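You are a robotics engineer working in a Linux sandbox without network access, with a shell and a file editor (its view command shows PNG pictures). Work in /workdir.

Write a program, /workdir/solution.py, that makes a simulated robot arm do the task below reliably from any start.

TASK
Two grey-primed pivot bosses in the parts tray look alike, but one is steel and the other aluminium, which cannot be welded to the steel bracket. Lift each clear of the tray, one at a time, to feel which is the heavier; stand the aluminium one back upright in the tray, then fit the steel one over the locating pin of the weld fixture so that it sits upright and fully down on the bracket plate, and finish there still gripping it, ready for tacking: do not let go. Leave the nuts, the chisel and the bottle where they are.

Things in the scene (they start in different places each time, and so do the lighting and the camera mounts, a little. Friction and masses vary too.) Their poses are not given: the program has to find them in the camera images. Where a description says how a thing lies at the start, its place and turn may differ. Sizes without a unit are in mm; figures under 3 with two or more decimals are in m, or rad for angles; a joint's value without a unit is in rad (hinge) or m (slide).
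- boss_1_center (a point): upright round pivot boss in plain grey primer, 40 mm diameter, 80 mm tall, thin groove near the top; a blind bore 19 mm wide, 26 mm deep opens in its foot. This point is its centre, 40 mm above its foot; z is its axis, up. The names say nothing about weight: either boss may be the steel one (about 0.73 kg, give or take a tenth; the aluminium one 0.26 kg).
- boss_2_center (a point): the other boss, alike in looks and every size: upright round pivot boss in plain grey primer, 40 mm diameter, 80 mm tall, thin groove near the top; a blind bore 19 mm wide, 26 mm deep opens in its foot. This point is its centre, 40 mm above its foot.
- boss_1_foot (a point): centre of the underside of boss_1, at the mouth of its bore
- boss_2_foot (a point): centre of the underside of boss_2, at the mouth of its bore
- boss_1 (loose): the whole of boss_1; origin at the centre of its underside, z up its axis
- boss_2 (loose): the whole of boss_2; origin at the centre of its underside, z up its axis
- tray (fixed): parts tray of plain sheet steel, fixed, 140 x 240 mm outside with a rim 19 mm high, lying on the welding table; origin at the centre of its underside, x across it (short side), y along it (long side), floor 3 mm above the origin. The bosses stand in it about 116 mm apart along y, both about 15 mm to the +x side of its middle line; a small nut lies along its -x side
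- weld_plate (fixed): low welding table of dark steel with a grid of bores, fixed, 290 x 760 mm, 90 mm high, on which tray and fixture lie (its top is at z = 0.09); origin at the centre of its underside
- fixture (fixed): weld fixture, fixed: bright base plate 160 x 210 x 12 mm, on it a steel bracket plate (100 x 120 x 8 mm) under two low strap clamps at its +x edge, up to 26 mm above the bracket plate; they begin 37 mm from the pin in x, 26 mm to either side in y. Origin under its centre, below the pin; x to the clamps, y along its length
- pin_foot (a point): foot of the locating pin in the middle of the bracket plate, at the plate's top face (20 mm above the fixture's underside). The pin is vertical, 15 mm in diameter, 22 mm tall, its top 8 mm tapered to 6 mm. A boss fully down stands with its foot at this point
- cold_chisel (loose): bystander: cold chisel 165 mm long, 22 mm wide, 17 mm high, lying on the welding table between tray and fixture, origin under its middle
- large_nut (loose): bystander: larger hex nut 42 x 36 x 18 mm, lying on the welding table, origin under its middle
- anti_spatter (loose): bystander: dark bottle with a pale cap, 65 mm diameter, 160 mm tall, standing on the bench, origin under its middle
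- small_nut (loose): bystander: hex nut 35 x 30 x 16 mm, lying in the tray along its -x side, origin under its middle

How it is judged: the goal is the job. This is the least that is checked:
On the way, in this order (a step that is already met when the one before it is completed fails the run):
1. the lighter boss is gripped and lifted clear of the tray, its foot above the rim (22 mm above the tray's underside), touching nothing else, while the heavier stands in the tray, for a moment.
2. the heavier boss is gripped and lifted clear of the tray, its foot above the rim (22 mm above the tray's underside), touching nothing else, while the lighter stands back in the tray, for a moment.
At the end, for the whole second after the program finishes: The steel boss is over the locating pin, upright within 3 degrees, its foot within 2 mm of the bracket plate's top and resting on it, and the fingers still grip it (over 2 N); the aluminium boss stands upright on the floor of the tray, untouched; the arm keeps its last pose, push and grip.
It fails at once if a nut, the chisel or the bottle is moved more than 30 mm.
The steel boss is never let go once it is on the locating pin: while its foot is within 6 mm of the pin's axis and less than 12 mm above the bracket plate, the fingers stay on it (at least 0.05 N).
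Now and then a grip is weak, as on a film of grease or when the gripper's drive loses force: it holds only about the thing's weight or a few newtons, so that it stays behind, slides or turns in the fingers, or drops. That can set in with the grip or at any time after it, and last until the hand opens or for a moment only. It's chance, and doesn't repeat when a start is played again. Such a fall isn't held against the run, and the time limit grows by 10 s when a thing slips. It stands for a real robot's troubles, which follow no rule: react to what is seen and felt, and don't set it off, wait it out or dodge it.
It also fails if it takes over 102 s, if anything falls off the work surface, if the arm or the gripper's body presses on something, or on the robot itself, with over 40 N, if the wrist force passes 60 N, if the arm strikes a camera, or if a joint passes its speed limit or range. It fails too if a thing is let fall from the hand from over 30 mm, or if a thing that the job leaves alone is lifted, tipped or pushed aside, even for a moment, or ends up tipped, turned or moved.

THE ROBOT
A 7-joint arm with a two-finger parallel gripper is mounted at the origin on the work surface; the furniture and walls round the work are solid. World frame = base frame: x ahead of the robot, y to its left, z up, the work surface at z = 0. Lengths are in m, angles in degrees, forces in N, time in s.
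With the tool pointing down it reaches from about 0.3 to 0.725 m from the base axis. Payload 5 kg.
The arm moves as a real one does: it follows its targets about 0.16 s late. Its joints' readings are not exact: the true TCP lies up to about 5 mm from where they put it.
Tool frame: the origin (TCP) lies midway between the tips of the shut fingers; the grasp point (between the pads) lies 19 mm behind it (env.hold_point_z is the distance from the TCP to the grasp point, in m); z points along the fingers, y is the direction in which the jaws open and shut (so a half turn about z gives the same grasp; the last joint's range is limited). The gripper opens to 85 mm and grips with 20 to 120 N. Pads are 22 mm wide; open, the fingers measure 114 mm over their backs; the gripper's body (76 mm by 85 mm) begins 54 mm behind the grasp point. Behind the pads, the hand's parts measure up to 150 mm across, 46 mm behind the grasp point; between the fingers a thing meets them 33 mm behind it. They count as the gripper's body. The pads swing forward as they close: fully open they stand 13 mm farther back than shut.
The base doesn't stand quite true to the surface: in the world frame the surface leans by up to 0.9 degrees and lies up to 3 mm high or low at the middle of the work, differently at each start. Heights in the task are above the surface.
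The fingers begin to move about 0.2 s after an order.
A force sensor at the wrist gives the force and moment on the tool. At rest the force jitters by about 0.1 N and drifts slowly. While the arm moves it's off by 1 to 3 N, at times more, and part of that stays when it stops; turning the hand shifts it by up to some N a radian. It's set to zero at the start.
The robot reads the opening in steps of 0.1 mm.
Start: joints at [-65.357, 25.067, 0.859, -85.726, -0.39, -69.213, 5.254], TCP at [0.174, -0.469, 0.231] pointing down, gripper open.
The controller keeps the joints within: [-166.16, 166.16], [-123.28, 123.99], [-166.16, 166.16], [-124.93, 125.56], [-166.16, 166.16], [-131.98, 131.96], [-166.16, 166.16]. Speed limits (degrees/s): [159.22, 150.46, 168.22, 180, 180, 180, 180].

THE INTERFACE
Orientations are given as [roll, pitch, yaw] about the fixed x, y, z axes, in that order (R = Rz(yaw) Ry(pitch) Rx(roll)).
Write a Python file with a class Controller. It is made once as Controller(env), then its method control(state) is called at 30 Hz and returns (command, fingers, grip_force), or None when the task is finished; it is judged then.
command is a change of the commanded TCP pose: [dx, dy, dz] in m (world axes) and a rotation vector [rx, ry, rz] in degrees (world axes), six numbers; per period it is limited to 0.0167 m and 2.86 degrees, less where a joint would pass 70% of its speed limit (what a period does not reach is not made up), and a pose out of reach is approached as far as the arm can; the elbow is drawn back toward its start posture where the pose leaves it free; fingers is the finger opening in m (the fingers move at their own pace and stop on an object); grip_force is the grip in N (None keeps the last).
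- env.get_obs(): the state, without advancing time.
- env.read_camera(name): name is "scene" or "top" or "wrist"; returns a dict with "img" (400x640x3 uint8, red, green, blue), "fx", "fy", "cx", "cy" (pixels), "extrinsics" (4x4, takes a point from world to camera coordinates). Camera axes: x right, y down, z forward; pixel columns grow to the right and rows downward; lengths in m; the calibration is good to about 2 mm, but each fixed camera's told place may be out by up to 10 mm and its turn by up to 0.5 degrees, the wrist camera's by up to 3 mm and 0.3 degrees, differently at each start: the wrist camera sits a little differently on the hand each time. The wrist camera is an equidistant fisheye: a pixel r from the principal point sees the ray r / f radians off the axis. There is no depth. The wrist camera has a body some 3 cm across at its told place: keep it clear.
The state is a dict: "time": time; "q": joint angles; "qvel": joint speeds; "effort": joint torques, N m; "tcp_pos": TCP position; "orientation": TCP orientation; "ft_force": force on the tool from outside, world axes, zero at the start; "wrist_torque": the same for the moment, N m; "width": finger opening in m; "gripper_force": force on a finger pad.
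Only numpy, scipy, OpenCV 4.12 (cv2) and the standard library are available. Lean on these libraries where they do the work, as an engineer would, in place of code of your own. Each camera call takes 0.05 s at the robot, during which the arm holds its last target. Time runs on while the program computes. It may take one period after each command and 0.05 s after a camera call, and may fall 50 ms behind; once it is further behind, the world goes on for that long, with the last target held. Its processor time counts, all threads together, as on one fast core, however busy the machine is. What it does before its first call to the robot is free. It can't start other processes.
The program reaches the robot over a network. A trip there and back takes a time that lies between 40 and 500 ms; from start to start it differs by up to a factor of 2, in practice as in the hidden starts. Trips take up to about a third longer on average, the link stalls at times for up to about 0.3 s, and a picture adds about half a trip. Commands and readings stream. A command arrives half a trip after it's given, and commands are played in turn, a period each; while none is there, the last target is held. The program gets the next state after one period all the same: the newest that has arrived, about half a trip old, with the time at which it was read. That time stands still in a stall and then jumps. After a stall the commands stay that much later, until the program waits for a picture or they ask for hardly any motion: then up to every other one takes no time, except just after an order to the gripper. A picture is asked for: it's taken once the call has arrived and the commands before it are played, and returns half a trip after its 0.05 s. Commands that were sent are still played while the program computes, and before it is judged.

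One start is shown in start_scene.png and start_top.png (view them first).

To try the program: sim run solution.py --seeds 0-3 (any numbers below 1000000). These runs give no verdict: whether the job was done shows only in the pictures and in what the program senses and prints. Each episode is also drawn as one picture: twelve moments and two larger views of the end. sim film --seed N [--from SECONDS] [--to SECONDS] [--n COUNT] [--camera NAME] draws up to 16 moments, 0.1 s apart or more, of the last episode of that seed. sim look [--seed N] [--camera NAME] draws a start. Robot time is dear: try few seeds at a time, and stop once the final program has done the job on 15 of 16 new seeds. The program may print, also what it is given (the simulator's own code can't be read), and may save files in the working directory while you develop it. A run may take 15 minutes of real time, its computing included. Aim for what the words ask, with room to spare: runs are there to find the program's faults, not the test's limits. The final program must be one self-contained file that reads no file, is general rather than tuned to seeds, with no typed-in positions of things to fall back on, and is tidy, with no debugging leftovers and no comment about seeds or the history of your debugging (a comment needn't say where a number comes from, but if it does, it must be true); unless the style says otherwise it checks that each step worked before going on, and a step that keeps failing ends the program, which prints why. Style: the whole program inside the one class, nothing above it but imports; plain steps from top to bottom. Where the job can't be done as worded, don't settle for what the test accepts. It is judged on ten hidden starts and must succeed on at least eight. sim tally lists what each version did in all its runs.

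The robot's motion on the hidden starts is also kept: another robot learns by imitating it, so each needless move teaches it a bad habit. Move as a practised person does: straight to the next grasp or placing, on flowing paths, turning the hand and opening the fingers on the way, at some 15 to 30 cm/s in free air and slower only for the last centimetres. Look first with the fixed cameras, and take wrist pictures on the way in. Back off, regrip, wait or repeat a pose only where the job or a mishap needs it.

View /workdir/start_scene.png

View /workdir/start_top.png

```bash
cd /workdir; ls -la; sim --help; sim run --help; sim look --help; sim film --help; nproc; python3 -V
```

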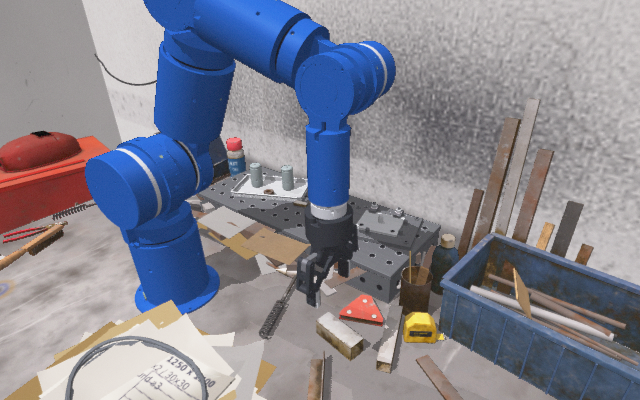

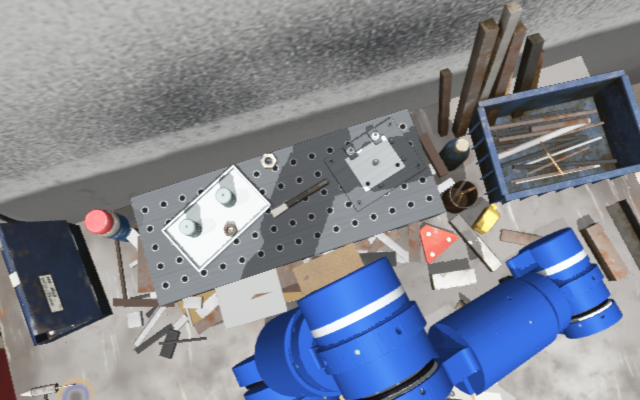

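```text
total 796
drwxr-xr-x  3 agent agent   4096 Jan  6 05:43 .
drwxr-xr-x 23 root  root    4096 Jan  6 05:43 ..
drwxr-xr-x  2 agent agent   4096 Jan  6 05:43 pics
-rw-r--r--  1 agent agent 435387 Jan  1  1970 start_scene.png
-rw-r--r--  1 agent agent 361377 Jan  1  1970 start_top.png
usage: sim [-h] {run,look,film,tally} ...

positional arguments:
  {run,look,film,tally}

options:
  -h, --help            show this help message and exit
usage: sim run [-h] [--seeds SEEDS] [--film] program

positional arguments:
  program

options:
  -h, --help     show this help message and exit
  --seeds SEEDS
  --film
usage: sim look [-h] [--seed SEED] [--camera CAMERA]

options:
  -h, --help       show this help message and exit
  --seed SEED
  --camera CAMERA
usage: sim film [-h] [--seed SEED] [--from START] [--to STOP] [--n N]
                [--camera CAMERA]

options:
  -h, --help       show this help message and exit
  --seed SEED
  --from START
  --to STOP
  --n N
  --camera CAMERA
4
Python 3.13.15
```

```bash
cd /workdir; for s in 0 1 2 3 4 5; do sim look --seed $s --camera top; done; sim look --seed 0 --camera wrist; sim look --seed 1;  ls -la pics; python3 -c "import cv2,scipy,numpy;print(cv2.__version__,scipy.__version__)"; python3 -c "import matplotlib"
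```

```text
picture: /workdir/pics/look_1.png
picture: /workdir/pics/look_2.png
picture: /workdir/pics/look_3.png
picture: /workdir/pics/look_4.png
picture: /workdir/pics/look_5.png
picture: /workdir/pics/look_6.png
picture: /workdir/pics/look_7.png
picture: /workdir/pics/look_8.png
total 2748
drwxr-xr-x 2 agent agent   4096 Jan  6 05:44 .
drwxr-xr-x 3 agent agent   4096 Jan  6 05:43 ..
-rw-r--r-- 1 agent agent 342703 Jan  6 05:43 look_1.png
-rw-r--r-- 1 agent agent 344935 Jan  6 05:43 look_2.png
-rw-r--r-- 1 agent agent 350576 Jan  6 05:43 look_3.png
-rw-r--r-- 1 agent agent 349774 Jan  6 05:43 look_4.png
-rw-r--r-- 1 agent agent 346086 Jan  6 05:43 look_5.png
-rw-r--r-- 1 agent agent 351518 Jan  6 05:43 look_6.png
-rw-r--r-- 1 agent agent 277572 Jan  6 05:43 look_7.png
-rw-r--r-- 1 agent agent 429702 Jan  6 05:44 look_8.png
4.12.0 1.16.1
Traceback (most recent call last):
  File "<string>", line 1, in <module>
    import matplotlib
ModuleNotFoundError: No module named 'matplotlib'
```

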